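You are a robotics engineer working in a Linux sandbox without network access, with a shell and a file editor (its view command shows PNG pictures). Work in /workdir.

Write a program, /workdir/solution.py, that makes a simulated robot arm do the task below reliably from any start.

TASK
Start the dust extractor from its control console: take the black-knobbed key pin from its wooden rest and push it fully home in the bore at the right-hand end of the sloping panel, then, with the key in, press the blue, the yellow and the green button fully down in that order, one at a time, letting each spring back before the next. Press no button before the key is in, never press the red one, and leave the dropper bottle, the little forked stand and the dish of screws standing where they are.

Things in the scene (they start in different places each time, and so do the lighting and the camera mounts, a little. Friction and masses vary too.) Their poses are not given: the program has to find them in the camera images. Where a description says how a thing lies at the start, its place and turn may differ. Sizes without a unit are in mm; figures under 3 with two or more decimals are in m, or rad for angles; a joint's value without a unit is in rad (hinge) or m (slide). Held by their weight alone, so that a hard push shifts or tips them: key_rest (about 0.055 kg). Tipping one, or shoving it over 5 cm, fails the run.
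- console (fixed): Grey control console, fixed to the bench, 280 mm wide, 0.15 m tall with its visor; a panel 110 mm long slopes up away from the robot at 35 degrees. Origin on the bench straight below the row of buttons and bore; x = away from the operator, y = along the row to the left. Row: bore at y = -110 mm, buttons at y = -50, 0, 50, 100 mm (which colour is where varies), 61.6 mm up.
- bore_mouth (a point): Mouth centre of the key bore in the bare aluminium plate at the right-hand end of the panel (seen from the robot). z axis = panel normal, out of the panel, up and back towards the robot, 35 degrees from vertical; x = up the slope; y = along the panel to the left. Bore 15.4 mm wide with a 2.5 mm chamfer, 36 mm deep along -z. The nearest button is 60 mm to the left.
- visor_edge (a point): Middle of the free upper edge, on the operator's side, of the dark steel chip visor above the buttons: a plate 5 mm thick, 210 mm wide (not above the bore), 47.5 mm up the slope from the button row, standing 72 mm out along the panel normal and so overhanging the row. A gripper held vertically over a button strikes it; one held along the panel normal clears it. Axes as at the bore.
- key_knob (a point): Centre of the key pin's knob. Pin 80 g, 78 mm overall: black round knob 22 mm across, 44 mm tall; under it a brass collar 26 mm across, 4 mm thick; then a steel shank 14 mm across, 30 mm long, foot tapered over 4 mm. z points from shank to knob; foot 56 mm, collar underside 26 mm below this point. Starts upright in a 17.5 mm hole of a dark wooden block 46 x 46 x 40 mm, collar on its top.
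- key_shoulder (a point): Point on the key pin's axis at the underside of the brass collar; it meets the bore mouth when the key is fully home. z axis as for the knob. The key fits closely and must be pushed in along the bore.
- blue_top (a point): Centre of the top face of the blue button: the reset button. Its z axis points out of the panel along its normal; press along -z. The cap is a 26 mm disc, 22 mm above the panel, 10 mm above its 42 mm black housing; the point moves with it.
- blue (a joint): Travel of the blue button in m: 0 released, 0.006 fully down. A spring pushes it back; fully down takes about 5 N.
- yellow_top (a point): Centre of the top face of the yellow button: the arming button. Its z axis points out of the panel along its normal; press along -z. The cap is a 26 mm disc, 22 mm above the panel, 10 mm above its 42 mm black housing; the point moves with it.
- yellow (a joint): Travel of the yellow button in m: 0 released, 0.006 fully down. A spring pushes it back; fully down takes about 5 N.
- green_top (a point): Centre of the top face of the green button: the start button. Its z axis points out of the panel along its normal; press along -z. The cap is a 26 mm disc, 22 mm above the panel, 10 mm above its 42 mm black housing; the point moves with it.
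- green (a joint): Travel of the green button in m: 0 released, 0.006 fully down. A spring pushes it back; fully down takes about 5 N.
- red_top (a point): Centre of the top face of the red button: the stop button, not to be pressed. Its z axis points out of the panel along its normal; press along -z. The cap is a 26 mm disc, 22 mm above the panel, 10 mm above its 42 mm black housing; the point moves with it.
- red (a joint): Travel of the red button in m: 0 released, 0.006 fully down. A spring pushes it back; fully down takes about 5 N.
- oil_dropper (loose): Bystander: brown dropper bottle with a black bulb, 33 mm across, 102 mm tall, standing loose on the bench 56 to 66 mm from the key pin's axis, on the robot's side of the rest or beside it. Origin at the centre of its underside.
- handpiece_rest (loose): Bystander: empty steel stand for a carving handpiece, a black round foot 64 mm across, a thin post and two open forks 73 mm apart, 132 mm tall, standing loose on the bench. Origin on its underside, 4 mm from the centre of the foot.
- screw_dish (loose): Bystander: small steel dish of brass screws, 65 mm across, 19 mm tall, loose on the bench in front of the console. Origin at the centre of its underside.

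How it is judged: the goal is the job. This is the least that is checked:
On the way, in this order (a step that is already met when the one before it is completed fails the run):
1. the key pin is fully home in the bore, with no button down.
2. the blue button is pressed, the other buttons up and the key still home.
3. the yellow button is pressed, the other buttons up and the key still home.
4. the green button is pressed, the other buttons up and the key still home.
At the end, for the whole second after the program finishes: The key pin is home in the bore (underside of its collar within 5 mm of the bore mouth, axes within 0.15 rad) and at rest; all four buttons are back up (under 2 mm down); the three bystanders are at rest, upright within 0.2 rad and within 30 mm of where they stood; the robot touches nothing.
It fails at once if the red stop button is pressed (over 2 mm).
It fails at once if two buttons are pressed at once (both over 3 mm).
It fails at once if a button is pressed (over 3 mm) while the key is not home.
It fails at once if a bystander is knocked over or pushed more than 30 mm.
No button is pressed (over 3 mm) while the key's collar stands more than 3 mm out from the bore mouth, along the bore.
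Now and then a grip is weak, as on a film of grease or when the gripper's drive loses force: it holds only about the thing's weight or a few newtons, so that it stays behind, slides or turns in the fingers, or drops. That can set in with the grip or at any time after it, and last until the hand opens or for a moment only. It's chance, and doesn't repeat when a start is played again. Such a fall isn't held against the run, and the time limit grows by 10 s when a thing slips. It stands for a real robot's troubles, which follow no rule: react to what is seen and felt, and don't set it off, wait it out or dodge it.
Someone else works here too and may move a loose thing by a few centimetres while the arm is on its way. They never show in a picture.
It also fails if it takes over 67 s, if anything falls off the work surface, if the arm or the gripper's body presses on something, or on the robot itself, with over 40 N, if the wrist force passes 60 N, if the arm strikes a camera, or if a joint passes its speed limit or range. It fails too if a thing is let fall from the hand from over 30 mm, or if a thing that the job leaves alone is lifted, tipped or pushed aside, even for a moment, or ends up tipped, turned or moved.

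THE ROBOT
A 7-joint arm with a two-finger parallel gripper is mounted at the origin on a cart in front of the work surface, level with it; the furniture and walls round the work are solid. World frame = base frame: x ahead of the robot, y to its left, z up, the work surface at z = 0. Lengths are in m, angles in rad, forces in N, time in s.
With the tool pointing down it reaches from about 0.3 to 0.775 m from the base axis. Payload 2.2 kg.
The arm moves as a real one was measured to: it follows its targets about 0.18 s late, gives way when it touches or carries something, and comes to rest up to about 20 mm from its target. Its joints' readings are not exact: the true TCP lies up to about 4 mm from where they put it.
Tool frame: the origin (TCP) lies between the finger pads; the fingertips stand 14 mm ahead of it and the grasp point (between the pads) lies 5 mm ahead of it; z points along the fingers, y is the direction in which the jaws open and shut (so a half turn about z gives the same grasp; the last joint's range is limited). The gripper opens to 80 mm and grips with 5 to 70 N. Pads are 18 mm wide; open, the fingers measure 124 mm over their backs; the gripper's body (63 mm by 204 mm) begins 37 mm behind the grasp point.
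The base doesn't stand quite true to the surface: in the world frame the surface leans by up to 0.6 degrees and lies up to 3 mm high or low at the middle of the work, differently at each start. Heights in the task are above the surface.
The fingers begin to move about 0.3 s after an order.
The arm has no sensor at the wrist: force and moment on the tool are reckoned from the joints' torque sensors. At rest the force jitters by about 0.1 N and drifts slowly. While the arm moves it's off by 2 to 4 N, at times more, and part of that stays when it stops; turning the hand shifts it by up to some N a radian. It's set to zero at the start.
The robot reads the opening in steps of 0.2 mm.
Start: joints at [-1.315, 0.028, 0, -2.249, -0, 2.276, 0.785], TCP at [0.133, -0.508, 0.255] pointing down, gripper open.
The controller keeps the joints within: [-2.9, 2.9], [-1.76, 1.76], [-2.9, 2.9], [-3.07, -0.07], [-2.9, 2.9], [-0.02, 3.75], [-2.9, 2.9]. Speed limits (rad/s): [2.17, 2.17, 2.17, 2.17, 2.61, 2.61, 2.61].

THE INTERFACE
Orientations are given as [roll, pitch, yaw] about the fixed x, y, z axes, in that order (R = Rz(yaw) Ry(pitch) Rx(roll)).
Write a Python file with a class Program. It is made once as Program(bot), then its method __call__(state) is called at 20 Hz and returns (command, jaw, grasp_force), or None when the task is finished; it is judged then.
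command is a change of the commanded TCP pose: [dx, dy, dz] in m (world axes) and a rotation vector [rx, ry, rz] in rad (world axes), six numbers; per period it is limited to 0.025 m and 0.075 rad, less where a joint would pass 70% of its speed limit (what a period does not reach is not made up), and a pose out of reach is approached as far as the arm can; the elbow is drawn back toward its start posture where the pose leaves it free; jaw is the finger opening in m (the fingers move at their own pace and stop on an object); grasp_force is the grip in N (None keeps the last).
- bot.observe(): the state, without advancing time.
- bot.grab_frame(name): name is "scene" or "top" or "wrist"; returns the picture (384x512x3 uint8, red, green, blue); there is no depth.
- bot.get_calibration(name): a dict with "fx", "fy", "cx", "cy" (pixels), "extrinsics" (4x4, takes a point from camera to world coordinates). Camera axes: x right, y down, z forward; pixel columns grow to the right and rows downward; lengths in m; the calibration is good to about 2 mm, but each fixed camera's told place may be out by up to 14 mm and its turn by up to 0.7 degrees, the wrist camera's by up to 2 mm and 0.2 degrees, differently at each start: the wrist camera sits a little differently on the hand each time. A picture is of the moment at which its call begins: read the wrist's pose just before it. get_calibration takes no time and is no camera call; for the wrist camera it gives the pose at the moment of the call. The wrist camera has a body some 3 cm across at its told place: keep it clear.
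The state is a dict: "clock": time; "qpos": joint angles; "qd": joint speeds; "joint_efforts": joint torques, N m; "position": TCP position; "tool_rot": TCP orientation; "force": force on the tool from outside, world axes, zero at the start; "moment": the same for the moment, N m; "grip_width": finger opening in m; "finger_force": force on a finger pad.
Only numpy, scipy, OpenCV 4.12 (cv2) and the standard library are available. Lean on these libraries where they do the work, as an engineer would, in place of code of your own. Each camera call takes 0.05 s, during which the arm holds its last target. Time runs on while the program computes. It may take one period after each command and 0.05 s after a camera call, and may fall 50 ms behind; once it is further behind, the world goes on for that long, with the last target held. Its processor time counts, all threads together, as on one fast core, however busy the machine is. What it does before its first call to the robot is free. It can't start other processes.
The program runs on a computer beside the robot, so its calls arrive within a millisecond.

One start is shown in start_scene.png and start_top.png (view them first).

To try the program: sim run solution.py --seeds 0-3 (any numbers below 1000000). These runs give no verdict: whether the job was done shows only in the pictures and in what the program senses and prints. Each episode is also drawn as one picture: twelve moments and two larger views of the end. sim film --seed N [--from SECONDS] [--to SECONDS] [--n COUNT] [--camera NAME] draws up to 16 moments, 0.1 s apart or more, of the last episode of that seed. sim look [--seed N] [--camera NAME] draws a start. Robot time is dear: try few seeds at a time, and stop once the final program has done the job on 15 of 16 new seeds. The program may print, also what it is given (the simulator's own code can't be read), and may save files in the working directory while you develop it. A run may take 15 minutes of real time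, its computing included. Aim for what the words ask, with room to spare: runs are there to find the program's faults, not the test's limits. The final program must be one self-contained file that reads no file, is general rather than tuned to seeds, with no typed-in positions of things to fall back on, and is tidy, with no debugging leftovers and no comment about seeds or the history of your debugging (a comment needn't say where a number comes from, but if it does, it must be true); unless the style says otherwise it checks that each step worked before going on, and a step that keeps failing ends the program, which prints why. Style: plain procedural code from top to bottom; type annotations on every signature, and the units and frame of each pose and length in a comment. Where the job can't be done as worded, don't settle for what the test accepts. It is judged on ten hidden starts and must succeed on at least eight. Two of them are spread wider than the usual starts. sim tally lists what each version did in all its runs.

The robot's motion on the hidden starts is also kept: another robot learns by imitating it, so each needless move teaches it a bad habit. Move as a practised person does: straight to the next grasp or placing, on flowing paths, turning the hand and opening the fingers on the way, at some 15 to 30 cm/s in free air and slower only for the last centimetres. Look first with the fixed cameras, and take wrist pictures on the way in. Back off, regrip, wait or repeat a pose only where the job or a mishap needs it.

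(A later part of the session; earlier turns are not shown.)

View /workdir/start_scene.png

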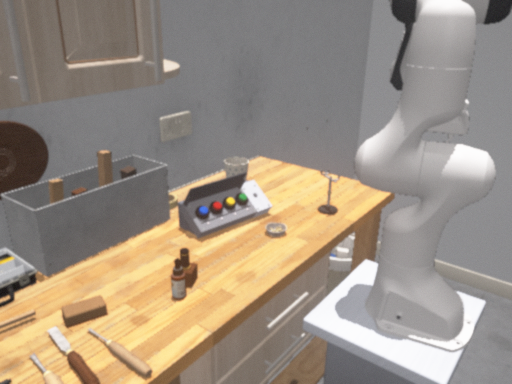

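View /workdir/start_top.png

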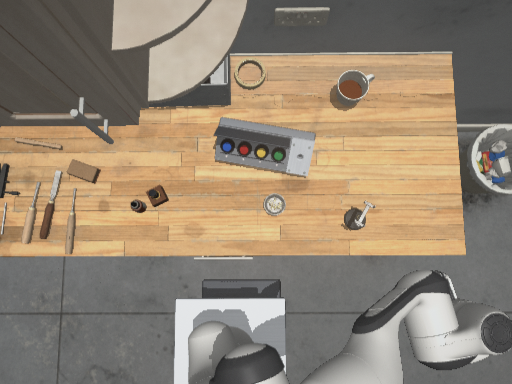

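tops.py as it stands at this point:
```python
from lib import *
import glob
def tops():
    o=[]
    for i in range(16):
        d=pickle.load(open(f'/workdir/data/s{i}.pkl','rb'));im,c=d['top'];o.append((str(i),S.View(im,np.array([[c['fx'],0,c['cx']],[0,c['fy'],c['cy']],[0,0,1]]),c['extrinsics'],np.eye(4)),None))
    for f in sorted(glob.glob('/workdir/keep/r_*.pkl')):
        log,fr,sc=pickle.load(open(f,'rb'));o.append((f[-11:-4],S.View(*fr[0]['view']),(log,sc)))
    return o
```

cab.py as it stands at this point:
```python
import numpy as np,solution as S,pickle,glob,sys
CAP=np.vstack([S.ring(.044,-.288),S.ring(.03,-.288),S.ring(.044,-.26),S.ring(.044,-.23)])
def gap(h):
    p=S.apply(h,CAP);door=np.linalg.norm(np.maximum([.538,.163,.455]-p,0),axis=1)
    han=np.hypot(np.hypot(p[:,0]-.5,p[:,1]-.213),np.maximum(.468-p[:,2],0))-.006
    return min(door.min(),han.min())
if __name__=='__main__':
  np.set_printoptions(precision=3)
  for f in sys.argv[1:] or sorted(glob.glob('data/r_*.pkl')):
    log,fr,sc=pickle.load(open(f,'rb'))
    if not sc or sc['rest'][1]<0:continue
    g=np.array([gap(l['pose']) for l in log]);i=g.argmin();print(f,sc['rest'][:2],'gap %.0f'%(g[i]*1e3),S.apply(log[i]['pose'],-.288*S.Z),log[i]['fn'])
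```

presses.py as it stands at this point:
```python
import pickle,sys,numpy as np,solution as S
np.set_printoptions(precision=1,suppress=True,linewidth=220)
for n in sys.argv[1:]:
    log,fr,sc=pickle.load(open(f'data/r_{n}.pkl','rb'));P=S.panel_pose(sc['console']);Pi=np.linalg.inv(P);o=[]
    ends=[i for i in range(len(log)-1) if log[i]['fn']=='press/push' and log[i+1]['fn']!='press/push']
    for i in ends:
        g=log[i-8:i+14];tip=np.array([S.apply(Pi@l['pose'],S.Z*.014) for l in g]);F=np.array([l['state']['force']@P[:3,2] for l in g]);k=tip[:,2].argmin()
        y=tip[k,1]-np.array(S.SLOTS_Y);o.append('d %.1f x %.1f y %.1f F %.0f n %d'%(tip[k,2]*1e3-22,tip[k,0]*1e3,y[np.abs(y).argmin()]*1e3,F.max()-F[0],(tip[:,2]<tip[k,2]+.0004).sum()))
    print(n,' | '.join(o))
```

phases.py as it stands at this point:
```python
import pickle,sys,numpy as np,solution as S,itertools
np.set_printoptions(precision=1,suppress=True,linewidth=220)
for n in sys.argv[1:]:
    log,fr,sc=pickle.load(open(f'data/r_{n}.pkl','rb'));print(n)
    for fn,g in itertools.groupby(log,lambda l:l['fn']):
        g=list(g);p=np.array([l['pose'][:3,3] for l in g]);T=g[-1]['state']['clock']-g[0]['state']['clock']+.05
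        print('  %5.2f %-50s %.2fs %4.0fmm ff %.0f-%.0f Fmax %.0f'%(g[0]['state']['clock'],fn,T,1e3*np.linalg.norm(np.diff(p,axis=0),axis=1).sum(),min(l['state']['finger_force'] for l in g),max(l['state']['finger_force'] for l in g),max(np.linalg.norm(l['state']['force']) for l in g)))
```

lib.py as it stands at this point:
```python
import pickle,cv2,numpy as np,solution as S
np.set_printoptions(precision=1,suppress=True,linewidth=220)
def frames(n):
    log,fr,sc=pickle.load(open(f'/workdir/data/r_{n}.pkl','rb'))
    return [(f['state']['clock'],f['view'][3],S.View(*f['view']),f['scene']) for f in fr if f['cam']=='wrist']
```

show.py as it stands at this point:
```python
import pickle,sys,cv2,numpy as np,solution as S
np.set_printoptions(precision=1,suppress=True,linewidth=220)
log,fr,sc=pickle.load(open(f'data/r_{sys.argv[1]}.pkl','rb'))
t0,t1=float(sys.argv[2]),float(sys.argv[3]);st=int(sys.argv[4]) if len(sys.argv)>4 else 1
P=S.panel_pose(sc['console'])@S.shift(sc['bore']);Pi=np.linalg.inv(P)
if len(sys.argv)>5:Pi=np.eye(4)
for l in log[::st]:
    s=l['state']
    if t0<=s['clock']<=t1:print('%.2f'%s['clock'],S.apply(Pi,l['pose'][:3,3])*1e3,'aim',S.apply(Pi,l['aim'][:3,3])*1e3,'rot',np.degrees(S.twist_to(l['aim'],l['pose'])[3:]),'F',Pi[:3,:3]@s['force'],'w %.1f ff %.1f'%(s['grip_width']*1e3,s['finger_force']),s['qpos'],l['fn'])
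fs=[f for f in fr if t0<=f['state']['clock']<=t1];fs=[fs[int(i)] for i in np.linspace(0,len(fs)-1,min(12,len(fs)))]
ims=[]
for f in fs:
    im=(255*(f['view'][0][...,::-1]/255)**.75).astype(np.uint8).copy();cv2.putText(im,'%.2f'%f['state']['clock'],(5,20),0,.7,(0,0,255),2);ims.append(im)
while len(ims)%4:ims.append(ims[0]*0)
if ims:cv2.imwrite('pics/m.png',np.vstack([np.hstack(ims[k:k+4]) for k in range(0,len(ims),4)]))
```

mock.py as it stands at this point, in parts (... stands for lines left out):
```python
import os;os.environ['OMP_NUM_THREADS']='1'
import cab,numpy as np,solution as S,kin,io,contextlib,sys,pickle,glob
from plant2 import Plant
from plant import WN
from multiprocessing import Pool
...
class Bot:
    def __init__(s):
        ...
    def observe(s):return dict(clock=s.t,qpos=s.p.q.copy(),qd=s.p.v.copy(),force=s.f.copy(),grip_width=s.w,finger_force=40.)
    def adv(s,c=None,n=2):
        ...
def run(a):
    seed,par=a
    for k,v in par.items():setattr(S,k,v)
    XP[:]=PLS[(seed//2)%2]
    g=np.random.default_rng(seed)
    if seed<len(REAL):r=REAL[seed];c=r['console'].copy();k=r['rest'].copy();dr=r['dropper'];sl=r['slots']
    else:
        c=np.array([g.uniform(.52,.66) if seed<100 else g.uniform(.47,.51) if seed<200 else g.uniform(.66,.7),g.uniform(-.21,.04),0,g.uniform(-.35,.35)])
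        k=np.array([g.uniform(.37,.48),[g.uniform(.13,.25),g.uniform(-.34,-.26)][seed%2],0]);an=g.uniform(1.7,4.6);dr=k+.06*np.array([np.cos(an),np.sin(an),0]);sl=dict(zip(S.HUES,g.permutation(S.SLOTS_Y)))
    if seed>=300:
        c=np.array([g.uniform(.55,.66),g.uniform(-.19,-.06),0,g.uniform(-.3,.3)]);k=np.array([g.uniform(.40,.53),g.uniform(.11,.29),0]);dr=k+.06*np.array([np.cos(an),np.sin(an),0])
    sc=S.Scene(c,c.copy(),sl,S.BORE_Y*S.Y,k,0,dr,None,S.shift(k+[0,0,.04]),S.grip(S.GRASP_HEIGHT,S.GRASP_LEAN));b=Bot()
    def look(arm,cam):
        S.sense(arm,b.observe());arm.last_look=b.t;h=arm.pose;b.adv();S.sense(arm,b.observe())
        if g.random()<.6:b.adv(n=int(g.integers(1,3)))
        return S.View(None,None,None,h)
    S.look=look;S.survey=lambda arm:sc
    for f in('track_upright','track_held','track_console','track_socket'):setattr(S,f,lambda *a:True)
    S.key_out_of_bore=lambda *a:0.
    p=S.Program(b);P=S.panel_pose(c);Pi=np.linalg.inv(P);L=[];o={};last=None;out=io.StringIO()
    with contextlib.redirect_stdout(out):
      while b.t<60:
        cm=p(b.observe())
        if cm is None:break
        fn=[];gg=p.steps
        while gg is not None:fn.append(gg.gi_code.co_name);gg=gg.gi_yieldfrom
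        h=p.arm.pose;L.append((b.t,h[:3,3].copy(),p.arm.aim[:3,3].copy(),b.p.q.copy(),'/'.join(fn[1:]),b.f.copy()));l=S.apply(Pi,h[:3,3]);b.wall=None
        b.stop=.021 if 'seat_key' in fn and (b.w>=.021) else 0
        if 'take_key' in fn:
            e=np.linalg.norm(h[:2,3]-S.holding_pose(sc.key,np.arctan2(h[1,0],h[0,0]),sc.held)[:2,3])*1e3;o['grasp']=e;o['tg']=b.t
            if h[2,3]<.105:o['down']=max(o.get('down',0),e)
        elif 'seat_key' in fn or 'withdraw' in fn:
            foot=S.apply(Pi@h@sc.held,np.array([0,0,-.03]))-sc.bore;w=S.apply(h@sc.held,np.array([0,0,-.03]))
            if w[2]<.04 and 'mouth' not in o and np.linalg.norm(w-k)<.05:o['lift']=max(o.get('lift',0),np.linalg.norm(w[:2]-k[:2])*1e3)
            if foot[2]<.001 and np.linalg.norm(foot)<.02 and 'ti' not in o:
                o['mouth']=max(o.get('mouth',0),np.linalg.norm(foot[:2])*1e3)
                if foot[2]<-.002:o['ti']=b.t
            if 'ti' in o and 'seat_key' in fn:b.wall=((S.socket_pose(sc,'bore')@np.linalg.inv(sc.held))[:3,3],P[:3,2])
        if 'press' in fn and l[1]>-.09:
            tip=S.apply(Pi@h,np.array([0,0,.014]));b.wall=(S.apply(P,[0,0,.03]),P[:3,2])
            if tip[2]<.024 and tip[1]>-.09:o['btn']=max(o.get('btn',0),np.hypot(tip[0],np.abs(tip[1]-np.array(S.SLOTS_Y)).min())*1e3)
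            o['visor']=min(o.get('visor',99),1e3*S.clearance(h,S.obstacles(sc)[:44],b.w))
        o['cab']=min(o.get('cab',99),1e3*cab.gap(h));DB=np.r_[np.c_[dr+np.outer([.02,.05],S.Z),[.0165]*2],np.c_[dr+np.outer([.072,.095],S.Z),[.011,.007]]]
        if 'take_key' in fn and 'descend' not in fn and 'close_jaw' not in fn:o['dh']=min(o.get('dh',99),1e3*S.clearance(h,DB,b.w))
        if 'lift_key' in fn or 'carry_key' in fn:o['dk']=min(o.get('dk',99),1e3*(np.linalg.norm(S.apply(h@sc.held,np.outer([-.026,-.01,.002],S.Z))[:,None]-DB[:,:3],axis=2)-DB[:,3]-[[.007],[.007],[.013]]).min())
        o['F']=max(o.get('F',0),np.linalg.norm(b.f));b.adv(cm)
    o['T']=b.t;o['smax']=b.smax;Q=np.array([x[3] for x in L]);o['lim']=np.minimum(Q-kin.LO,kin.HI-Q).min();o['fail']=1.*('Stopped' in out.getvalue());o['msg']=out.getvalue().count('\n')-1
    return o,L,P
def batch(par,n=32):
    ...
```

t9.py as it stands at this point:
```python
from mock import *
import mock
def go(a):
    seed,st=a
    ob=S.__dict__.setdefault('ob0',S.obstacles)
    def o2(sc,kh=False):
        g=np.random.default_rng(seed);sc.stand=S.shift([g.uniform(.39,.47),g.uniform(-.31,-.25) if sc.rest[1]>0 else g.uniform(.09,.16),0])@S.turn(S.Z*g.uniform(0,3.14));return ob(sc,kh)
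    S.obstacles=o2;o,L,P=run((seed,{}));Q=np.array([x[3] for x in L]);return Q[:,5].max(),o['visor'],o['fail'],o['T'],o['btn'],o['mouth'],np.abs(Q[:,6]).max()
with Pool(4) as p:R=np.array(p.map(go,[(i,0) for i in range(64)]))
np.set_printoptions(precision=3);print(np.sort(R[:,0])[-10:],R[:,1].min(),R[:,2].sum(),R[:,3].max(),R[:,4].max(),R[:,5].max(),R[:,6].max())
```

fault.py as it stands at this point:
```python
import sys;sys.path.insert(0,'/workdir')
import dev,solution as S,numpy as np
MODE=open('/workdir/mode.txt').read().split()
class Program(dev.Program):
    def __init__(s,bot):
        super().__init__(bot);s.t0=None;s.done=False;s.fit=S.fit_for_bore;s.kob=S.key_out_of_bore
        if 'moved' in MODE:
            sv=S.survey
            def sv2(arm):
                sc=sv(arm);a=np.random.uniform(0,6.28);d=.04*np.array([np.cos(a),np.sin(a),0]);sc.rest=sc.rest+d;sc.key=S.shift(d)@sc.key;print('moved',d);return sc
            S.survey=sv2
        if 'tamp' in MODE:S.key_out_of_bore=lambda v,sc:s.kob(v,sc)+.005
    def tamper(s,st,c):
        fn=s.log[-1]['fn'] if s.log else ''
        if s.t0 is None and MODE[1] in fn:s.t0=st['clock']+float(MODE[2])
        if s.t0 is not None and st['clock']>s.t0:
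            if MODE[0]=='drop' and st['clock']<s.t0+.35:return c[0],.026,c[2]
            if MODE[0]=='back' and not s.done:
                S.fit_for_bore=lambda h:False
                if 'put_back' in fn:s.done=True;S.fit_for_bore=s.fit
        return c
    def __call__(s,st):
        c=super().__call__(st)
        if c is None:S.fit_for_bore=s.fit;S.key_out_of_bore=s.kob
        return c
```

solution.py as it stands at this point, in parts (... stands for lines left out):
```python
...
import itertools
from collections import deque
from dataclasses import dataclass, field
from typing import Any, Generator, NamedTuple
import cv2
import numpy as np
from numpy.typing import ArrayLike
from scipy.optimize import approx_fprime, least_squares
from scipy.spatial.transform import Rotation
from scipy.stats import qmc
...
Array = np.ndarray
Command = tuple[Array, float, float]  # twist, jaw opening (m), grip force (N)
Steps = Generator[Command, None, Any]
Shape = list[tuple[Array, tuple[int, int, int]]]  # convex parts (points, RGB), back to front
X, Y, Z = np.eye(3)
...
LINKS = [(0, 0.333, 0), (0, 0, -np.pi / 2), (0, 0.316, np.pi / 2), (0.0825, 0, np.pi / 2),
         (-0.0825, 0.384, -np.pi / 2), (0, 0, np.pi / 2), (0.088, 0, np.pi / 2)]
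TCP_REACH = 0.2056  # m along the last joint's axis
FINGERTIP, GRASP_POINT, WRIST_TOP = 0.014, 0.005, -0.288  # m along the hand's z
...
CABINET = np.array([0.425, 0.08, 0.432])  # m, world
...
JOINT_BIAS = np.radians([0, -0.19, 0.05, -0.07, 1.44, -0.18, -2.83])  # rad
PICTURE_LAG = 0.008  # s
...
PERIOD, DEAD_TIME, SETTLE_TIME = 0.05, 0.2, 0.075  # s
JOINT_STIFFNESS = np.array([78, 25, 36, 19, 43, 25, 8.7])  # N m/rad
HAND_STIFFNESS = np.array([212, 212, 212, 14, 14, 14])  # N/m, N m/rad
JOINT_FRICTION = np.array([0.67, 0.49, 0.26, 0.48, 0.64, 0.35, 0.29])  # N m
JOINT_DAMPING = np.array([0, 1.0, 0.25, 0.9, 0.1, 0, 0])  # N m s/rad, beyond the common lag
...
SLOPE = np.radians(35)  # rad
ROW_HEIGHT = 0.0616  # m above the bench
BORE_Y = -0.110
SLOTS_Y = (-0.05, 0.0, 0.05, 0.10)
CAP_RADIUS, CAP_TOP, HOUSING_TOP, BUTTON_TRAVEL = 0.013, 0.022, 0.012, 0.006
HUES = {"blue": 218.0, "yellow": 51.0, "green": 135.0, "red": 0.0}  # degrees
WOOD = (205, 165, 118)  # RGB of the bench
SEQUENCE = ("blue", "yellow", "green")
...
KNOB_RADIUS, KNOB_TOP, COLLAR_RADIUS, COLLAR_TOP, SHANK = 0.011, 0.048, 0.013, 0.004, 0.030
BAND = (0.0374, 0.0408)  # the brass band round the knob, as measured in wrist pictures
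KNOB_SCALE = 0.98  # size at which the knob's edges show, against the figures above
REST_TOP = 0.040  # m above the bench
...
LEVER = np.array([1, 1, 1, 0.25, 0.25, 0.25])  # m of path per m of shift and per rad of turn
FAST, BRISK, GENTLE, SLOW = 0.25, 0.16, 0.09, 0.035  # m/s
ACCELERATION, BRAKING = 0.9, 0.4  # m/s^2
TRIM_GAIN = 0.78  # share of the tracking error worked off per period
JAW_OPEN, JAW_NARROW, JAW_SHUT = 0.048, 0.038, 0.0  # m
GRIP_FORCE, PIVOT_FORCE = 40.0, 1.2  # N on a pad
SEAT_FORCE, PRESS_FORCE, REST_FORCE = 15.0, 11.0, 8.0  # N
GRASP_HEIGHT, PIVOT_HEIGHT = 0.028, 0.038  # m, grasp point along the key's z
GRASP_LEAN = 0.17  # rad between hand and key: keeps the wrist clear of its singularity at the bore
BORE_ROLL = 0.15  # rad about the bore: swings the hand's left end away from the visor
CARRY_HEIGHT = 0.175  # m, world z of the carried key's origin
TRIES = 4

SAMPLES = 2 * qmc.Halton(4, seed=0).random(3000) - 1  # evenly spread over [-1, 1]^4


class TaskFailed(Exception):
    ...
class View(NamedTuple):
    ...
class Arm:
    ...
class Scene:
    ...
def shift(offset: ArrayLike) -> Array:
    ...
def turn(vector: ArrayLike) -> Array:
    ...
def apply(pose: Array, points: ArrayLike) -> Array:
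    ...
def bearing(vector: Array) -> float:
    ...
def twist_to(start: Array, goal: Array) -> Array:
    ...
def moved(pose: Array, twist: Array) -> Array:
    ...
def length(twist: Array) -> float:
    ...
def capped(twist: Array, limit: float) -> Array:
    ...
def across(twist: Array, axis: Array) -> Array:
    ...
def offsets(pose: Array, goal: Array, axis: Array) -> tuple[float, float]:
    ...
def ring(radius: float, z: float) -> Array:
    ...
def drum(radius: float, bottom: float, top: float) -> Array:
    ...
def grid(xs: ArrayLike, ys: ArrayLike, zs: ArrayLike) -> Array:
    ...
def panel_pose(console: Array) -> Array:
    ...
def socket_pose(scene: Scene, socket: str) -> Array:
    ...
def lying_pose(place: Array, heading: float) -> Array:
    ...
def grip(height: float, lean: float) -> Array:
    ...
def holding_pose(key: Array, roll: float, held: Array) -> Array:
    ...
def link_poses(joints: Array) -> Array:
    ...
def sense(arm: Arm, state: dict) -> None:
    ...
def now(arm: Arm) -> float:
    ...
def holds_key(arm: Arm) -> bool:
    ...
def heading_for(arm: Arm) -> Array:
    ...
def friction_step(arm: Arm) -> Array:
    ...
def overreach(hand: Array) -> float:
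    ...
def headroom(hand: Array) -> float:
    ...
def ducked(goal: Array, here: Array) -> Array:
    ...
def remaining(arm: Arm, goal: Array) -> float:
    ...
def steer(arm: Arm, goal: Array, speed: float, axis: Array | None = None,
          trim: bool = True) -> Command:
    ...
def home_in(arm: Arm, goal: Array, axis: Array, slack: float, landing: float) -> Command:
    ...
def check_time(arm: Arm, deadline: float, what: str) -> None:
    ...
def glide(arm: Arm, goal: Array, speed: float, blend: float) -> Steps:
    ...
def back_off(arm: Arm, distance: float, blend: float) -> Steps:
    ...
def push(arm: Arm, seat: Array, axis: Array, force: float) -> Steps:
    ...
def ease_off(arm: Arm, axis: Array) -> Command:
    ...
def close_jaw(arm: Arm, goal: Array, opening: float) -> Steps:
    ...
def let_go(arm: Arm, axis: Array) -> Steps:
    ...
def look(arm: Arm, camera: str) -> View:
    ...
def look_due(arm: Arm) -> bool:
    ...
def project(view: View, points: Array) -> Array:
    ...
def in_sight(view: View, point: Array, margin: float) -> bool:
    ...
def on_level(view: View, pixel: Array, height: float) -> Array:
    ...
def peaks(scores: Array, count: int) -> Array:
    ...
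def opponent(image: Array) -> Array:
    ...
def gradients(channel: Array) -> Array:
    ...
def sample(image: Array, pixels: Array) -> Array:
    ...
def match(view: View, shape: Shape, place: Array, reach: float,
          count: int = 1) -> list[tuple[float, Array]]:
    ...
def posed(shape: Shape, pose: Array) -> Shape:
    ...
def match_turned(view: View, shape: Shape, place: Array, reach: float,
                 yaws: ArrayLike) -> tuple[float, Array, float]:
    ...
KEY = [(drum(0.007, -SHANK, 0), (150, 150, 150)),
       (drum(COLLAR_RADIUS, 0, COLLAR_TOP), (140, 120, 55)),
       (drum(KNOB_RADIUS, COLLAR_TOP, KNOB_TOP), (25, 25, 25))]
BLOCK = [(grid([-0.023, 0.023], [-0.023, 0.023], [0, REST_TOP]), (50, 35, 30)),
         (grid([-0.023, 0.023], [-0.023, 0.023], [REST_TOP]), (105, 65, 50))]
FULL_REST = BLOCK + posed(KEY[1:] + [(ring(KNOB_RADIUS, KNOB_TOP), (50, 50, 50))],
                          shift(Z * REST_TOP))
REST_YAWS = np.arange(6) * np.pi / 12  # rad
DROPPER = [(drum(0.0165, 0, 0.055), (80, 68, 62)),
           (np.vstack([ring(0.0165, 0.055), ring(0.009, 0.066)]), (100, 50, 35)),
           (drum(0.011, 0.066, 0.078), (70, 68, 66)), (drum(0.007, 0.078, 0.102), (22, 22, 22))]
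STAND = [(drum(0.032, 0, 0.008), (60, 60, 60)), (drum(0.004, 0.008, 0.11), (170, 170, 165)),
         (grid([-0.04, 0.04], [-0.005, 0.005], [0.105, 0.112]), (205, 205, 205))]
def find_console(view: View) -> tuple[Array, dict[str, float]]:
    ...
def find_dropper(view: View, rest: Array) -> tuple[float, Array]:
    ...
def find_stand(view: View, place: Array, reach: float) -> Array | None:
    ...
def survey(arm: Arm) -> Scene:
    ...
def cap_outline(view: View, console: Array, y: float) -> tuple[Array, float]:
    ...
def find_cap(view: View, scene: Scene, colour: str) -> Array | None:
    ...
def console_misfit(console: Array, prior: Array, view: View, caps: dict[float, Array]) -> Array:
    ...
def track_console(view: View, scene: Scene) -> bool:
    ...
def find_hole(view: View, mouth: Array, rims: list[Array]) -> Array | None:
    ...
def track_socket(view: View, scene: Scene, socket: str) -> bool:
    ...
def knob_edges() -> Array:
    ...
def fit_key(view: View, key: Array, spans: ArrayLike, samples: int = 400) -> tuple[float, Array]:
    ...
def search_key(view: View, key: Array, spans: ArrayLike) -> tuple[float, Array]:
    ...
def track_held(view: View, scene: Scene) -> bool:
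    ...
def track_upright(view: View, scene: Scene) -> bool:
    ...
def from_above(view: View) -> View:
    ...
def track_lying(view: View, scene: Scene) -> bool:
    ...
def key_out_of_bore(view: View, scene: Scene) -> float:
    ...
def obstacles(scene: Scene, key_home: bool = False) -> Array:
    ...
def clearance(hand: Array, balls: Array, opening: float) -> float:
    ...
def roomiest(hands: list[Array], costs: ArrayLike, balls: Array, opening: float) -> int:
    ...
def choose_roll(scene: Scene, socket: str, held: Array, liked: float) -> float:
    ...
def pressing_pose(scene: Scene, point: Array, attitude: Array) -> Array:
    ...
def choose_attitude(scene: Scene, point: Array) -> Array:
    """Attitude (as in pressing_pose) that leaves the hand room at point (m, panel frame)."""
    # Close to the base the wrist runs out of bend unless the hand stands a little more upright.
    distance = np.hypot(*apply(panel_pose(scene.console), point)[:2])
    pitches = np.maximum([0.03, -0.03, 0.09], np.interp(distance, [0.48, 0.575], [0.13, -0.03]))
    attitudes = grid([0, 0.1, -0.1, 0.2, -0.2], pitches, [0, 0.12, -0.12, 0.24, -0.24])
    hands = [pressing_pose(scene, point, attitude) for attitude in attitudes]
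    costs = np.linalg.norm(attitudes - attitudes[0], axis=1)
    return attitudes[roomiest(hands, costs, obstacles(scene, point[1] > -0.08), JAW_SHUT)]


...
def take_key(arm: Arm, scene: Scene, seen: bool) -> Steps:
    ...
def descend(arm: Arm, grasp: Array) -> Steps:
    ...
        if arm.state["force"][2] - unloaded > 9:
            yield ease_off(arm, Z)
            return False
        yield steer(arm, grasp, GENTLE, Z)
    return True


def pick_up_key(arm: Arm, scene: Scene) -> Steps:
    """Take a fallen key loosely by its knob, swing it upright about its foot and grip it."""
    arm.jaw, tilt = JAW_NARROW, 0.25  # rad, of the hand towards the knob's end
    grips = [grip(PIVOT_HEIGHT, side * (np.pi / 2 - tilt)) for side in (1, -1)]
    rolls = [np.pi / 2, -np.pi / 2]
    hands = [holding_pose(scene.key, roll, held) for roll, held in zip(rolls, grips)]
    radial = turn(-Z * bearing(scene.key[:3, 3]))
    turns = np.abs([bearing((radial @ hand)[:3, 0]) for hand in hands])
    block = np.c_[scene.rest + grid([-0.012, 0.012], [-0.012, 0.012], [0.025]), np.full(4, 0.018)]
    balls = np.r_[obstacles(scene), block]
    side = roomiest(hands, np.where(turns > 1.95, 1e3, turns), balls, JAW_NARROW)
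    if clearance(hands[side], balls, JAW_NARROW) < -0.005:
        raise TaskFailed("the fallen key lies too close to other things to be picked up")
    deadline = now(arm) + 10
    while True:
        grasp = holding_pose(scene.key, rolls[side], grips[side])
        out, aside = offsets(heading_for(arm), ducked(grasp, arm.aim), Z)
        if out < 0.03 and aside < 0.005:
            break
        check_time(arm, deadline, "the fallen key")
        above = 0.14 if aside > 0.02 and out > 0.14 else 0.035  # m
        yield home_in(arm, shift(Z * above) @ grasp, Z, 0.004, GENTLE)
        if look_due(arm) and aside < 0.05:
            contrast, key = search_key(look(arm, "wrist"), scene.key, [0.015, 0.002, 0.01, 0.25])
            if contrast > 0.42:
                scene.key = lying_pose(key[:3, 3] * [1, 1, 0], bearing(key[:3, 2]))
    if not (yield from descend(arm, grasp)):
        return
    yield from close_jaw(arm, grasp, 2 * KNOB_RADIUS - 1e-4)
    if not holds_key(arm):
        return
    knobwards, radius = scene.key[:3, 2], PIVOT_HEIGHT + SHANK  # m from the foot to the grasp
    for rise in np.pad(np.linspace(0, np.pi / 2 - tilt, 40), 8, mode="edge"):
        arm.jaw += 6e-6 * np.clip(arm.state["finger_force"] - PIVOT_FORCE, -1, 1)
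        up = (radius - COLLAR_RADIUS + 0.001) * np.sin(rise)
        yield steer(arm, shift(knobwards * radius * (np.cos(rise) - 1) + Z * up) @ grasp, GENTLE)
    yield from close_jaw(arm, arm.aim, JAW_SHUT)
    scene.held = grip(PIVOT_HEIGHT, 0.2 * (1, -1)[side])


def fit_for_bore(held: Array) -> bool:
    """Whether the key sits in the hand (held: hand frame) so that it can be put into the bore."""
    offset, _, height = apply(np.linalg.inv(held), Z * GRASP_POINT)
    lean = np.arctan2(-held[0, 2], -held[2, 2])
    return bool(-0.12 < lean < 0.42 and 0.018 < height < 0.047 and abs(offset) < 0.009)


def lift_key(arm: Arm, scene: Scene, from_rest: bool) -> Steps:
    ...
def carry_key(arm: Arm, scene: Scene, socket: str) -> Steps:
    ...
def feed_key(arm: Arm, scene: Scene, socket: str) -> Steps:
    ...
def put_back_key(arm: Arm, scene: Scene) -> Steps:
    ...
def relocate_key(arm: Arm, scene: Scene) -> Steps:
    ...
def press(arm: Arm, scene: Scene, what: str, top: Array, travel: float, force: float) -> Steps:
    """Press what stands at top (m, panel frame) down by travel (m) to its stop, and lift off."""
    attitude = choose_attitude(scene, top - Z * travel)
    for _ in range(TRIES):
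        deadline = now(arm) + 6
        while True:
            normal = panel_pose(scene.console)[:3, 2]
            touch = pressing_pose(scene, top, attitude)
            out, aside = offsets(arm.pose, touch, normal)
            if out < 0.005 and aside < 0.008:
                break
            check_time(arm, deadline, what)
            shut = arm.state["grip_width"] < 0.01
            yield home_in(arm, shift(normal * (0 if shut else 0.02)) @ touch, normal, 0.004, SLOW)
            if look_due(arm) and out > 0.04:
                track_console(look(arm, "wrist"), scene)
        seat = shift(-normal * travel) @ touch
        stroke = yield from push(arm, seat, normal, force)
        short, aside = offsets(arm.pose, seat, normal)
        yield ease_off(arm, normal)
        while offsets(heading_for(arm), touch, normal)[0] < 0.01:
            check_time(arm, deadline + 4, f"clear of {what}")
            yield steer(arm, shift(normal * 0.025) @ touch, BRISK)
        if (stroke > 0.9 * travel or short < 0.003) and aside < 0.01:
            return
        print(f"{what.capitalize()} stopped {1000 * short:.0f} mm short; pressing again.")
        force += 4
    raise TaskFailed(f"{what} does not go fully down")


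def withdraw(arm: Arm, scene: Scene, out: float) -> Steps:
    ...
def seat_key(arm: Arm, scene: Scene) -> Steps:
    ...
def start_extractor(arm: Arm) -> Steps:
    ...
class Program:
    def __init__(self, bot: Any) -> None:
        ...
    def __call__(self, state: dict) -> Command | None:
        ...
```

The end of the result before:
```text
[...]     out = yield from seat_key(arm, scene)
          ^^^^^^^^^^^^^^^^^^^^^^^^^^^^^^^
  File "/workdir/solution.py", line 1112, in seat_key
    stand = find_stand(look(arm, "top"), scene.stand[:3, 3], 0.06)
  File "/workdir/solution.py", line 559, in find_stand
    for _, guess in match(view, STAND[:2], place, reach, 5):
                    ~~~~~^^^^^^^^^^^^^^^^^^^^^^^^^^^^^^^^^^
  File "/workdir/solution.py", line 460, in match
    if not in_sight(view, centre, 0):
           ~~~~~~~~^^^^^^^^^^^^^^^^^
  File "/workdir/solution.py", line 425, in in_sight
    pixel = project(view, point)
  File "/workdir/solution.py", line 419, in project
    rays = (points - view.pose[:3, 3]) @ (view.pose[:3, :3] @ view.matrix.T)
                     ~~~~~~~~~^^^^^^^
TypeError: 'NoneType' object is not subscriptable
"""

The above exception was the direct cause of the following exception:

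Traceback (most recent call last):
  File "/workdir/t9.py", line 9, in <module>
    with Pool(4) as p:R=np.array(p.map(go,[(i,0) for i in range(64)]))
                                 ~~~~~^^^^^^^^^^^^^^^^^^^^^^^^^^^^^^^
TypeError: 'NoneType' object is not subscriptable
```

```bash
cd /workdir && sed -i 's/^    S.key_out_of_bore=lambda \*a:0./    S.key_out_of_bore=lambda *a:0.;S.find_stand=lambda *a:None/' mock.py && sed -i 's/for i in range(64)\]/for i in [*range(64),*range(100,112)]]/; s/np.sort(R\[:,0\])\[-10:\]/np.sort(R[:64,0])[-8:],np.sort(R[64:,0])[-4:],R[:64,1].min()/' t9.py && python t9.py && python - <<'E'
s=open('solution.py').read()
def rep(a,b):
    global s
    assert s.count(a)==1,a
    s=s.replace(a,b)
rep('''            normal = panel_pose(scene.console)[:3, 2]
            touch''','''            bend = arm.state["qpos"][5] + 0.25 * arm.state["qd"][5]  # rad, a moment from now
            attitude[1] = min(attitude[1] + 0.25 * max(0.0, bend - WRIST_BEND), STEEPEST)
            normal = panel_pose(scene.console)[:3, 2]
            touch''')
rep("[0.13, -0.03]","[STEEPEST, -0.03]")
rep("CARRY_HEIGHT = ","WRIST_BEND = 3.68  # rad at the sixth joint; beyond it the hand presses in a more upright attitude\nSTEEPEST = 0.13  # rad off the panel's normal towards upright, as far as the visor allows\nCARRY_HEIGHT = ")
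open('solution.py','w').write(s)
E
python t9.py
```

```text
[3.617 3.62  3.622 3.624 3.63  3.642 3.644 3.651] [3.604 3.613 3.662 3.724] -3.517575346521332 -5.040639561334961 0.0 21.749999999999833 3.5293298641336635 3.8566716868026982 2.8838569693432405
[3.615 3.617 3.62  3.622 3.63  3.639 3.642 3.644] [3.604 3.613 3.662 3.71 ] -3.517575346521332 -5.199071982891793 0.0 21.749999999999833 3.525866522722216 3.8566716868026982 2.8838569693432405
```

```bash
cd /workdir && python - <<'E'
from tops import *
np.set_printoptions(precision=2)
for n,v,r in tops():
    S.look=lambda a,c:v;sc=S.survey(None);o=[]
    for y in S.SLOTS_Y:
        p=np.array([0,y,.016]);a=S.choose_attitude(sc,p);h=S.pressing_pose(sc,p,a);B=S.obstacles(sc,True)
        if abs(a[0])+abs(a[2])>0 or S.clearance(h,B,0)<.007:o.append('y%.2f %s vis %.1f all %.1f'%(y,a,1e3*S.clearance(h,B[:44],0),1e3*S.clearance(h,B,0)))
    rl=S.choose_roll(sc,'bore',sc.held,.15);h=S.holding_pose(S.socket_pose(sc,'bore'),rl,sc.held)
    print(n,'roll %.2f %.1f'%(rl,1e3*S.clearance(h,S.obstacles(sc),.038)),*o)
E
echo "back feed_key 0.5 moved" > mode.txt; sim run fault.py --seeds 112,115 | tee out.txt;N=$(grep -o 'log [0-9_]*' out.txt | cut -c5-); F=$(for n in $N; do echo data/r_$n.pkl; done); python cab.py $F;python presses.py $N; python phases.py $N | grep -v press; python - <<'E'
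from lib import *
for n in '409_116 504_269'.split():
    log,fr,sc=pickle.load(open(f'data/r_{n}.pkl','rb'));Q=np.array([l['state']['qpos'] for l in log]);print(n,'%.3f'%Q[:,5].max())
E
```

```text
0 roll 0.20 9.7 y-0.05 [-0.1   0.03  0.  ] vis 10.7 all 10.7
1 roll 0.20 9.7 y-0.05 [-0.1   0.03  0.  ] vis 10.7 all 10.7
2 roll 0.20 9.7 y-0.05 [-0.1   0.03  0.  ] vis 10.7 all 10.7
3 roll 0.20 9.7 y-0.05 [-0.1   0.03  0.  ] vis 10.7 all 10.7
4 roll 0.20 9.7 y-0.05 [-0.1   0.03  0.  ] vis 10.7 all 10.7
5 roll 0.20 9.7 y-0.05 [-0.1   0.05  0.  ] vis 9.6 all 9.6
6 roll 0.20 9.7 y-0.05 [-0.1   0.03  0.  ] vis 10.7 all 10.7
7 roll 0.20 9.7 y-0.05 [-0.1   0.03  0.  ] vis 10.7 all 10.7
8 roll 0.20 9.7 y-0.05 [-0.1   0.03  0.  ] vis 10.7 all 10.7
9 roll 0.20 9.7 y-0.05 [-0.1   0.03  0.  ] vis 10.7 all 10.7
10 roll 0.20 9.7 y-0.05 [-0.1   0.03  0.  ] vis 10.7 all 10.7
11 roll 0.20 9.7 y-0.05 [-0.1   0.03  0.  ] vis 10.7 all 10.7
12 roll 0.20 9.7 y-0.05 [-0.1   0.03  0.  ] vis 10.7 all 10.7
13 roll 0.20 9.7 y-0.05 [-0.1   0.03  0.  ] vis 10.7 all 10.7
14 roll 0.20 9.7 y-0.05 [-0.1   0.03  0.  ] vis 10.7 all 10.7
15 roll 0.20 9.7 y-0.05 [-0.1   0.03  0.  ] vis 10.7 all 10.7
345_246 roll 0.20 9.7 y-0.05 [-0.1   0.03  0.  ] vis 10.7 all 10.7
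386_274 roll 0.20 9.7 y-0.05 [-0.1   0.03  0.  ] vis 10.7 all 10.7
399_170 roll 0.20 9.7 y-0.05 [-0.1   0.03  0.  ] vis 10.7 all 10.7
399_317 roll 0.20 9.7 y-0.05 [-0.1   0.03  0.  ] vis 10.7 all 10.7
399_350 roll 0.20 9.7 y-0.05 [-0.1   0.03  0.  ] vis 10.7 all 10.7
409_275 roll 0.20 9.7 y-0.05 [-0.1   0.07  0.  ] vis 8.4 all 8.4
426_289 roll 0.20 9.7 y-0.05 [-0.1   0.04  0.  ] vis 10.0 all 10.0 y0.05 [0.1  0.03 0.  ] vis 10.7 all 10.7 y0.10 [ 0.   -0.02 -0.24] vis 5.1 all 5.1
427_331 roll 0.20 9.7 y-0.05 [-0.1   0.03  0.  ] vis 10.7 all 10.7
430_132 roll 0.20 9.7 y-0.05 [-0.1   0.05  0.  ] vis 9.6 all 9.6
430_365 roll 0.20 9.7 y-0.05 [-0.1   0.03  0.  ] vis 10.7 all 10.7
433_159 roll 0.20 9.7 y-0.05 [-0.1   0.07  0.  ] vis 8.5 all 8.5
436_226 roll 0.20 9.7 y-0.05 [-0.1   0.06  0.  ] vis 8.7 all 8.7
440_328 roll 0.20 9.7 y-0.05 [-0.1   0.03  0.  ] vis 10.7 all 10.7
442_213 roll 0.20 9.7 y-0.05 [-0.1   0.03  0.  ] vis 10.7 all 10.7
455_295 roll 0.20 9.7 y-0.05 [-0.1   0.03  0.  ] vis 10.7 all 10.7
458_214 roll 0.20 9.7 y-0.05 [-0.2   0.03  0.  ] vis 9.3 all 9.3
459_406 roll 0.20 9.7 y-0.05 [-0.1   0.03  0.  ] vis 10.7 all 10.7 y0.05 [0.1  0.03 0.  ] vis 10.7 all 10.7
483_126 roll 0.20 9.7 y-0.05 [-0.1   0.03  0.  ] vis 10.7 all 10.7
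485_300 roll 0.20 9.7 y-0.05 [-0.1   0.03  0.  ] vis 10.7 all 10.7
/r_none roll 0.20 9.7 y-0.05 [-0.1   0.03  0.  ] vis 10.7 all 10.7
seed 112: ran (24.52 s, 1.72 s of it while the program computed)
  peaks (forces smoothed over 0.04 s; joint_speed as a share of its limit): {'wrist_N': 20.59, 'joint_speed': 0.66}
  printed:
    log 504_269
    moved [-0.03232339  0.02356265  0.        ]
    The grip on the key is failing; putting it back to grip it again.
    The key is out of the hand; found it at the rest.
    The key is home and the blue, yellow and green buttons have been pressed.
seed 115: ran (23.4 s, 1.9 s of it while the program computed)
  peaks (forces smoothed over 0.04 s; joint_speed as a share of its limit): {'wrist_N': 24.36, 'joint_speed': 0.64}
  printed:
    log 409_116
    moved [0.02480614 0.03137922 0.        ]
    The grip on the key is failing; putting it back to grip it again.
    The key is out of the hand; found it at the rest.
    The key is home and the blue, yellow and green buttons have been pressed.
seed 112 drawn, picture: /workdir/pics/film_80_112.png
seed 115 drawn, picture: /workdir/pics/film_80_115.png
2 run
data/r_504_269.pkl [0.502 0.251] gap 15 [0.439 0.199 0.452] seat_key/carry_key
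data/r_409_116.pkl [0.419 0.12 ] gap 57 [0.463 0.127 0.42 ] seat_key/lift_key
504_269 d -6.2 x 0.5 y -0.4 F 20 n 5 | d -6.4 x -0.1 y -2.0 F 19 n 5 | d -5.2 x -0.7 y 0.7 F 20 n 5
409_116 d -4.7 x 0.8 y -0.1 F 23 n 4 | d -5.1 x -0.0 y -1.1 F 23 n 5 | d -5.2 x -0.1 y -1.2 F 22 n 4
504_269
   0.00 seat_key/take_key/glide                            2.62s  471mm ff 0-0 Fmax 4
   2.62 seat_key/take_key                                  2.87s  455mm ff 0-0 Fmax 4
   5.48 seat_key/take_key/descend                          0.45s   26mm ff 0-0 Fmax 2
   5.93 seat_key/take_key/close_jaw                        0.65s   17mm ff 0-0 Fmax 4
   6.58 seat_key/lift_key                                  0.05s    0mm ff 40-40 Fmax 6
   6.73 seat_key/put_back_key/feed_key/push                0.78s    8mm ff 8-40 Fmax 5
   7.51 seat_key/put_back_key/feed_key/let_go              0.58s    8mm ff 0-8 Fmax 4
   8.09 seat_key/relocate_key                              0.35s    3mm ff 0-0 Fmax 3
   8.44 seat_key/take_key/descend                          0.32s    2mm ff 0-0 Fmax 2
   8.76 seat_key/take_key/close_jaw                        0.65s   12mm ff 0-0 Fmax 2
   9.41 seat_key/lift_key                                  1.32s   88mm ff 40-40 Fmax 4
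  10.72 seat_key/carry_key                                 1.71s  307mm ff 40-40 Fmax 4
  12.54 seat_key/feed_key                                  1.96s  165mm ff 40-40 Fmax 4
  14.50 seat_key/feed_key/push                             1.05s   34mm ff 40-40 Fmax 16
  15.55 seat_key/feed_key/let_go                           0.56s    2mm ff 0-40 Fmax 21
  16.11 withdraw/glide                                     0.37s    7mm ff 0-0 Fmax 4
  22.82 back_off/glide                                     0.40s   35mm ff 0-2 Fmax 5
  23.23                                                    0.05s    0mm ff 0-0 Fmax 5
409_116
   0.00 seat_key/take_key/glide                            2.41s  413mm ff 0-0 Fmax 4
   2.41 seat_key/take_key                                  1.76s  291mm ff 0-0 Fmax 7
   4.17 seat_key/take_key/descend                          0.40s   27mm ff 0-0 Fmax 6
   4.57 seat_key/take_key/close_jaw                        0.65s   18mm ff 0-0 Fmax 6
   5.22 seat_key/lift_key                                  0.05s    0mm ff 40-40 Fmax 6
   5.37 seat_key/put_back_key/feed_key/push                0.77s    8mm ff 4-30 Fmax 6
   6.13 seat_key/put_back_key/feed_key/let_go              0.57s    9mm ff 0-4 Fmax 7
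   6.70 seat_key/relocate_key                              0.35s    3mm ff 0-0 Fmax 5
   7.05 seat_key/take_key/descend                          0.35s    2mm ff 0-0 Fmax 4
   7.40 seat_key/take_key/close_jaw                        0.65s   12mm ff 0-1 Fmax 5
   8.05 seat_key/lift_key                                  0.85s   70mm ff 40-40 Fmax 6
   9.01 seat_key/carry_key                                 1.96s  313mm ff 40-40 Fmax 5
  10.97 seat_key/feed_key                                  2.75s  168mm ff 40-40 Fmax 4
  13.72 seat_key/feed_key/push                             1.15s   33mm ff 40-40 Fmax 15
  14.87 seat_key/feed_key/let_go                           0.57s    2mm ff 0-40 Fmax 19
  15.43 withdraw/glide                                     0.37s    4mm ff 0-0 Fmax 4
  21.70 back_off/glide                                     0.40s   36mm ff 0-2 Fmax 4
  22.10                                                    0.05s    0mm ff 0-0 Fmax 4
409_116 3.559
504_269 3.575
```

```bash
cd /workdir && sed -i "s/if 'put_back' in fn:s.done/if 'put_back_key\/carry' in fn or 'put_back_key\/back' in fn:s.done/" fault.py; echo "back seat_key/carry_key 1.4" > mode.txt; sim run fault.py --seeds 112 | tee out.txt; python cab.py data/r_504_269.pkl;python phases.py 504_269 | grep -v press; echo "drop seat_key/carry_key 0.5" > mode.txt; sim run fault.py --seeds 23;python cab.py data/r_458_214.pkl;python phases.py 458_214 | grep -v press; sim tally | tail -3
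```

```text
seed 112: ran (31.44 s, 2.29 s of it while the program computed)
  peaks (forces smoothed over 0.04 s; joint_speed as a share of its limit): {'wrist_N': 19.5, 'joint_speed': 0.67}
  printed:
    log 504_269
    The grip on the key is failing; putting it back to grip it again.
    The key is out of the hand; found it at the rest.
    The key is home and the blue, yellow and green buttons have been pressed.
seed 112 drawn, picture: /workdir/pics/film_81_112.png
1 run
data/r_504_269.pkl [0.505 0.25 ] gap 18 [0.445 0.186 0.441] seat_key/carry_key
504_269
   0.00 seat_key/take_key/glide                            2.44s  447mm ff 0-0 Fmax 3
   2.44 seat_key/take_key                                  2.37s  419mm ff 0-0 Fmax 4
   4.86 seat_key/take_key/descend                          0.45s   33mm ff 0-0 Fmax 3
   5.31 seat_key/take_key/close_jaw                        0.65s   14mm ff 0-0 Fmax 2
   5.96 seat_key/lift_key                                  1.12s   84mm ff 40-40 Fmax 5
   7.18 seat_key/carry_key                                 1.55s  281mm ff 40-40 Fmax 4
   8.73 seat_key/put_back_key/carry_key                    1.83s  280mm ff 40-40 Fmax 4
  10.56 seat_key/put_back_key/feed_key                     2.39s  182mm ff 40-40 Fmax 3
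  12.95 seat_key/put_back_key/feed_key/push                1.20s   35mm ff 40-40 Fmax 10
  14.15 seat_key/put_back_key/feed_key/let_go              0.50s    1mm ff 0-40 Fmax 12
  14.65 seat_key/relocate_key                              0.35s    0mm ff 0-0 Fmax 3
  15.00 seat_key/take_key/descend                          0.05s    0mm ff 0-0 Fmax 3
  15.21 seat_key/take_key/close_jaw                        0.65s    7mm ff 0-1 Fmax 3
  15.86 seat_key/lift_key                                  1.20s   86mm ff 40-40 Fmax 3
  17.06 seat_key/carry_key                                 1.84s  323mm ff 40-40 Fmax 4
  18.90 seat_key/feed_key                                  2.28s  163mm ff 40-40 Fmax 3
  21.18 seat_key/feed_key/push                             1.30s   34mm ff 40-40 Fmax 14
  22.48 seat_key/feed_key/let_go                           0.56s    1mm ff 0-40 Fmax 18
  23.04 withdraw/glide                                     0.35s    4mm ff 0-0 Fmax 5
  29.74 back_off/glide                                     0.40s   35mm ff 0-2 Fmax 4
  30.14                                                    0.05s    0mm ff 0-0 Fmax 3
seed 23: ran (11.96 s, 1.66 s of it while the program computed)
  peaks (forces smoothed over 0.04 s; joint_speed as a share of its limit): {'wrist_N': 3.23, 'joint_speed': 0.37}
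  printed:
    log 458_214
    The key is out of the hand; found it at the bench.
    Stopped: the fallen key lies too close to other things to be picked up.
seed 23 drawn, picture: /workdir/pics/film_82_23.png
1 run
data/r_458_214.pkl [0.451 0.223] gap 27 [0.434 0.176 0.453] seat_key/carry_key
458_214
   0.00 seat_key/take_key/glide                            2.40s  433mm ff 0-0 Fmax 5
   2.40 seat_key/take_key                                  2.06s  378mm ff 0-0 Fmax 9
   4.46 seat_key/take_key/descend                          0.40s   23mm ff 0-0 Fmax 8
   4.86 seat_key/take_key/close_jaw                        0.65s   17mm ff 0-0 Fmax 9
   5.51 seat_key/lift_key                                  0.96s   76mm ff 40-40 Fmax 10
   6.47 seat_key/carry_key                                 1.34s  218mm ff 0-40 Fmax 10
   7.81 seat_key/relocate_key                              0.86s   62mm ff 0-0 Fmax 9
   8.67 seat_key/relocate_key/glide                        0.68s   42mm ff 0-0 Fmax 9
   9.35 seat_key/relocate_key                              0.40s   11mm ff 0-0 Fmax 8
   9.75                                                    0.05s    0mm ff 0-0 Fmax 8
version 10, solution.py: 16 runs, on seeds 100-115; peak wrist force 25 N, highest fall 0 mm, largest shift of a thing to be left alone 3 mm
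version 11, fault.py: 2 runs, on seeds 23,112; peak wrist force 20 N, highest fall 100 mm, largest shift of a thing to be left alone 4 mm
The program as it stands hasn't run.
```

```bash
cd /workdir && python show.py 458_214 7 12 1000 >/dev/null; python - <<'E'
from lib import *
np.set_printoptions(precision=3)
log,fr,sc=pickle.load(open('data/r_458_214.pkl','rb'));s=S.Scene(**sc);print(s.key[:3,3],s.key[:3,2],s.console,s.rest,s.dropper)
for side,roll in((1,np.pi/2),(-1,-np.pi/2)):
    h=S.holding_pose(s.key,roll,S.grip(S.PIVOT_HEIGHT,side*(np.pi/2-.25)));B=S.obstacles(s);c=[S.clearance(h,b[None],.038) for b in B];print(min(c),np.argmin(c),B[np.argmin(c)],h[:3,3],h[:3,0])
E
```

View /workdir/pics/m.png

```text
[0.428 0.11  0.013] [-0.863  0.506  0.   ] [ 0.547 -0.08   0.005 -0.196] [0.451 0.223 0.003] [0.396 0.203 0.   ]
-0.030344619755837812 92 [0.396 0.203 0.093 0.014] [0.394 0.13  0.018] [ 0.836 -0.49   0.247]
-0.030344619755837868 92 [0.396 0.203 0.093 0.014] [0.394 0.13  0.018] [-0.836  0.49  -0.247]
```

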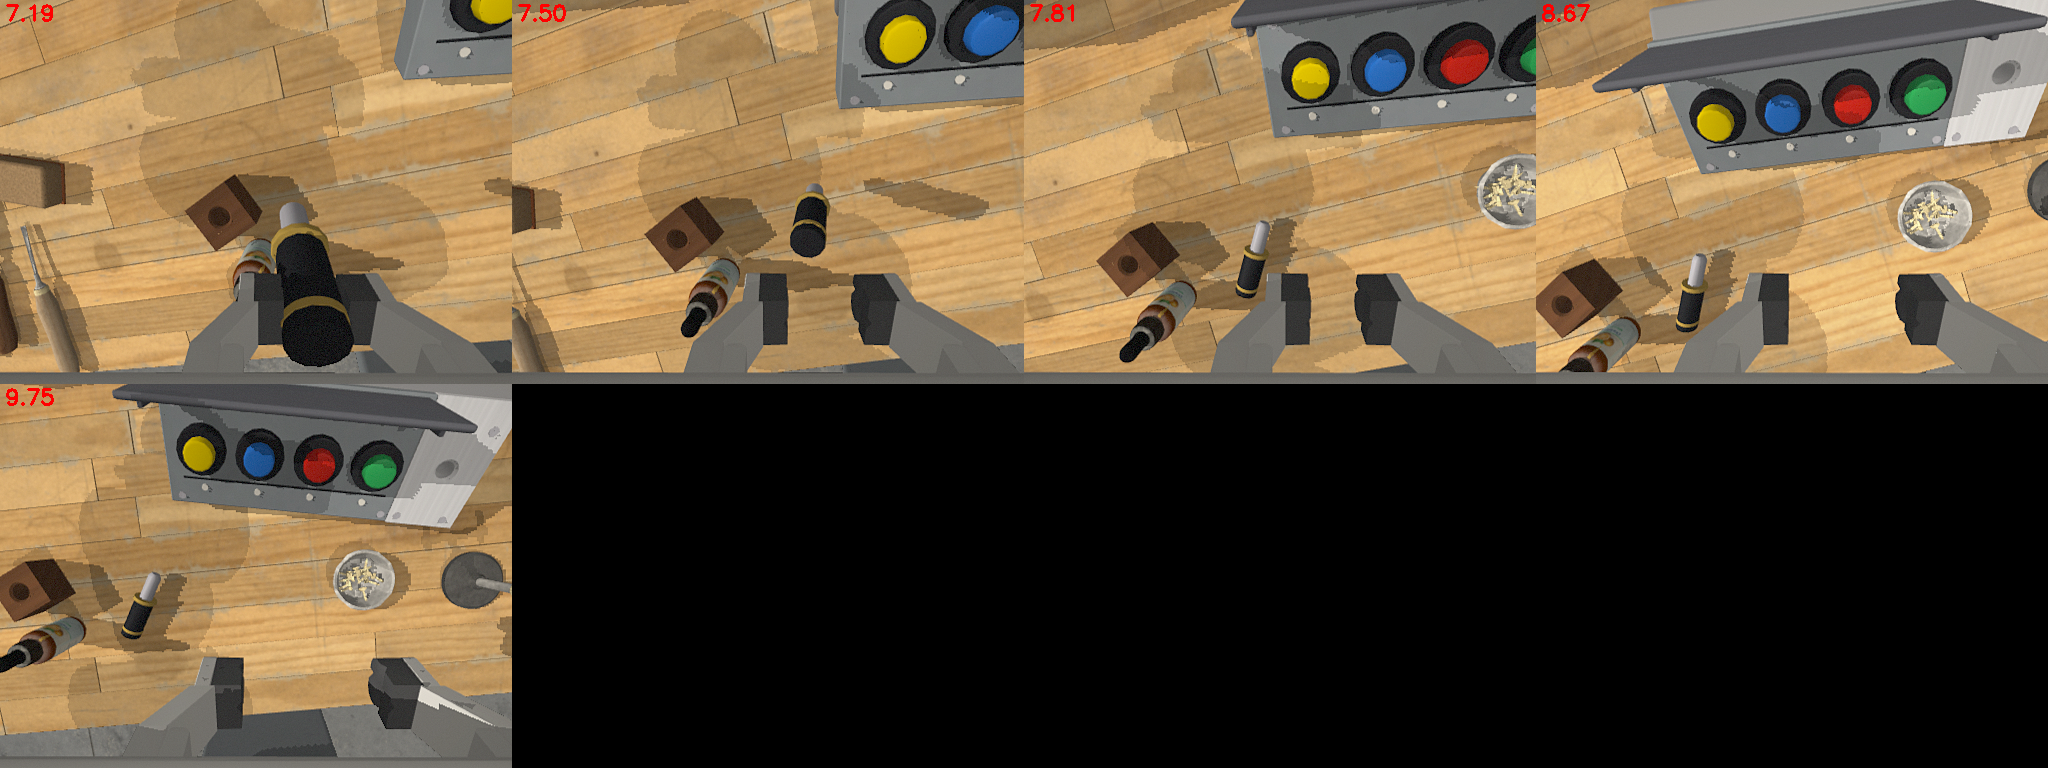

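```bash
cd /workdir && python - <<'E'
s=open('solution.py').read()
def rep(a,b):
    global s
    assert s.count(a)==1,a
    s=s.replace(a,b)
a=s.index("def pick_up_key");b=s.index("def fit_for_bore")
s=s[:a]+'''def choose_pickup(scene: Scene) -> tuple[Array, float]:
    """Hand pose (key frame) that has room to take the fallen key, and the side (1, -1) it faces.

    The hand may come in askew, which the closing fingers put right by turning the key.
    """
    choices = list(itertools.product((1, -1), np.linspace(-0.75, 0.75, 7)))  # side, skew (rad)
    pivot = shift(Z * PIVOT_HEIGHT)
    hands = [holding_pose(pivot @ turn(Y * skew), side * np.pi / 2, grip(0.0, side * PIVOT_SWING))
             for side, skew in choices]
    radial = turn(-Z * bearing(scene.key[:3, 3])) @ scene.key
    turns = np.abs([bearing((radial @ hand)[:3, 0]) for hand in hands])  # rad
    costs = np.where(turns > 1.95, 1e3, 0.3 * turns + np.abs(choices)[:, 1])
    block = np.c_[scene.rest + grid([-0.012, 0.012], [-0.012, 0.012], [0.025]), np.full(4, 0.018)]
    balls = np.r_[obstacles(scene), block]
    best = roomiest([scene.key @ hand for hand in hands], costs, balls, JAW_OPEN)
    if clearance(scene.key @ hands[best], balls, JAW_OPEN) < -0.005:
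        raise TaskFailed("the fallen key lies too close to other things to be picked up")
    return hands[best], choices[best][0]


def pick_up_key(arm: Arm, scene: Scene) -> Steps:
    """Take a fallen key loosely by its knob, swing it upright about its foot and grip it."""
    hand, side = choose_pickup(scene)  # key frame
    arm.jaw, deadline = JAW_OPEN, now(arm) + 10
    while True:
        grasp = scene.key @ hand
        out, aside = offsets(heading_for(arm), ducked(grasp, arm.aim), Z)
        if out < 0.03 and aside < 0.005:
            break
        check_time(arm, deadline, "the fallen key")
        above = 0.14 if aside > 0.02 and out > 0.14 else 0.035  # m
        yield home_in(arm, shift(Z * above) @ grasp, Z, 0.004, GENTLE)
        if look_due(arm) and aside < 0.05:
            contrast, key = search_key(look(arm, "wrist"), scene.key, [0.015, 0.002, 0.01, 0.25])
            if contrast > 0.42:
                scene.key = lying_pose(key[:3, 3] * [1, 1, 0], bearing(key[:3, 2]))
    if not (yield from descend(arm, grasp)):
        return
    yield from close_jaw(arm, grasp, 2 * KNOB_RADIUS - 1e-4)
    if not holds_key(arm):
        return
    knobwards = side * np.cross(grasp[:3, 1], Z)
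    radius = PIVOT_HEIGHT + SHANK  # m from the foot to the grasp
    for rise in np.pad(np.linspace(0, PIVOT_SWING, 40), 8, mode="edge"):
        arm.jaw += 6e-6 * np.clip(arm.state["finger_force"] - PIVOT_FORCE, -1, 1)
        up = (radius - COLLAR_RADIUS + 0.001) * np.sin(rise)
        yield steer(arm, shift(knobwards * radius * (np.cos(rise) - 1) + Z * up) @ grasp, GENTLE)
    yield from close_jaw(arm, arm.aim, JAW_SHUT)
    scene.held = grip(PIVOT_HEIGHT, 0.2 * side)


'''+s[b:]
rep("BORE_ROLL = ","PIVOT_SWING = 1.32  # rad by which a fallen key is swung up, into line with the fingers\nBORE_ROLL = ")
open('solution.py','w').write(s)
E
python - <<'E'
from lib import *
np.set_printoptions(precision=3)
log,fr,sc=pickle.load(open('data/r_458_214.pkl','rb'));s=S.Scene(**sc)
for hd in (2.61,0,1,-1.2):
    s.key=S.lying_pose(s.key[:3,3]*[1,1,0],hd)
    try:h,side=S.choose_pickup(s);g=s.key@h;print(side,g[:3,3],g[:3,2],'knobwards',side*np.cross(g[:3,1],S.Z),s.key[:3,2],S.clearance(g,S.obstacles(s),.048))
    except S.TaskFailed as e:print(e)
E
```

```text
1 [0.395 0.13  0.018] [ 0.071 -0.238 -0.969] knobwards [-0.285  0.958  0.   ] [-0.862  0.507  0.   ] 0.0026232514134576
-1 [0.467 0.11  0.018] [-0.24   0.061 -0.969] knobwards [ 0.969 -0.247 -0.   ] [ 1. -0.  0.] 0.024672449485805062
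1 [0.448 0.143 0.018] [ 0.044 -0.244 -0.969] knobwards [-0.178  0.984  0.   ] [0.54  0.841 0.   ] 0.001634968129378236
-1 [0.442 0.073 0.018] [-0.144  0.202 -0.969] knobwards [ 0.582 -0.813 -0.   ] [ 0.362 -0.932  0.   ] 0.015658070953412134
```

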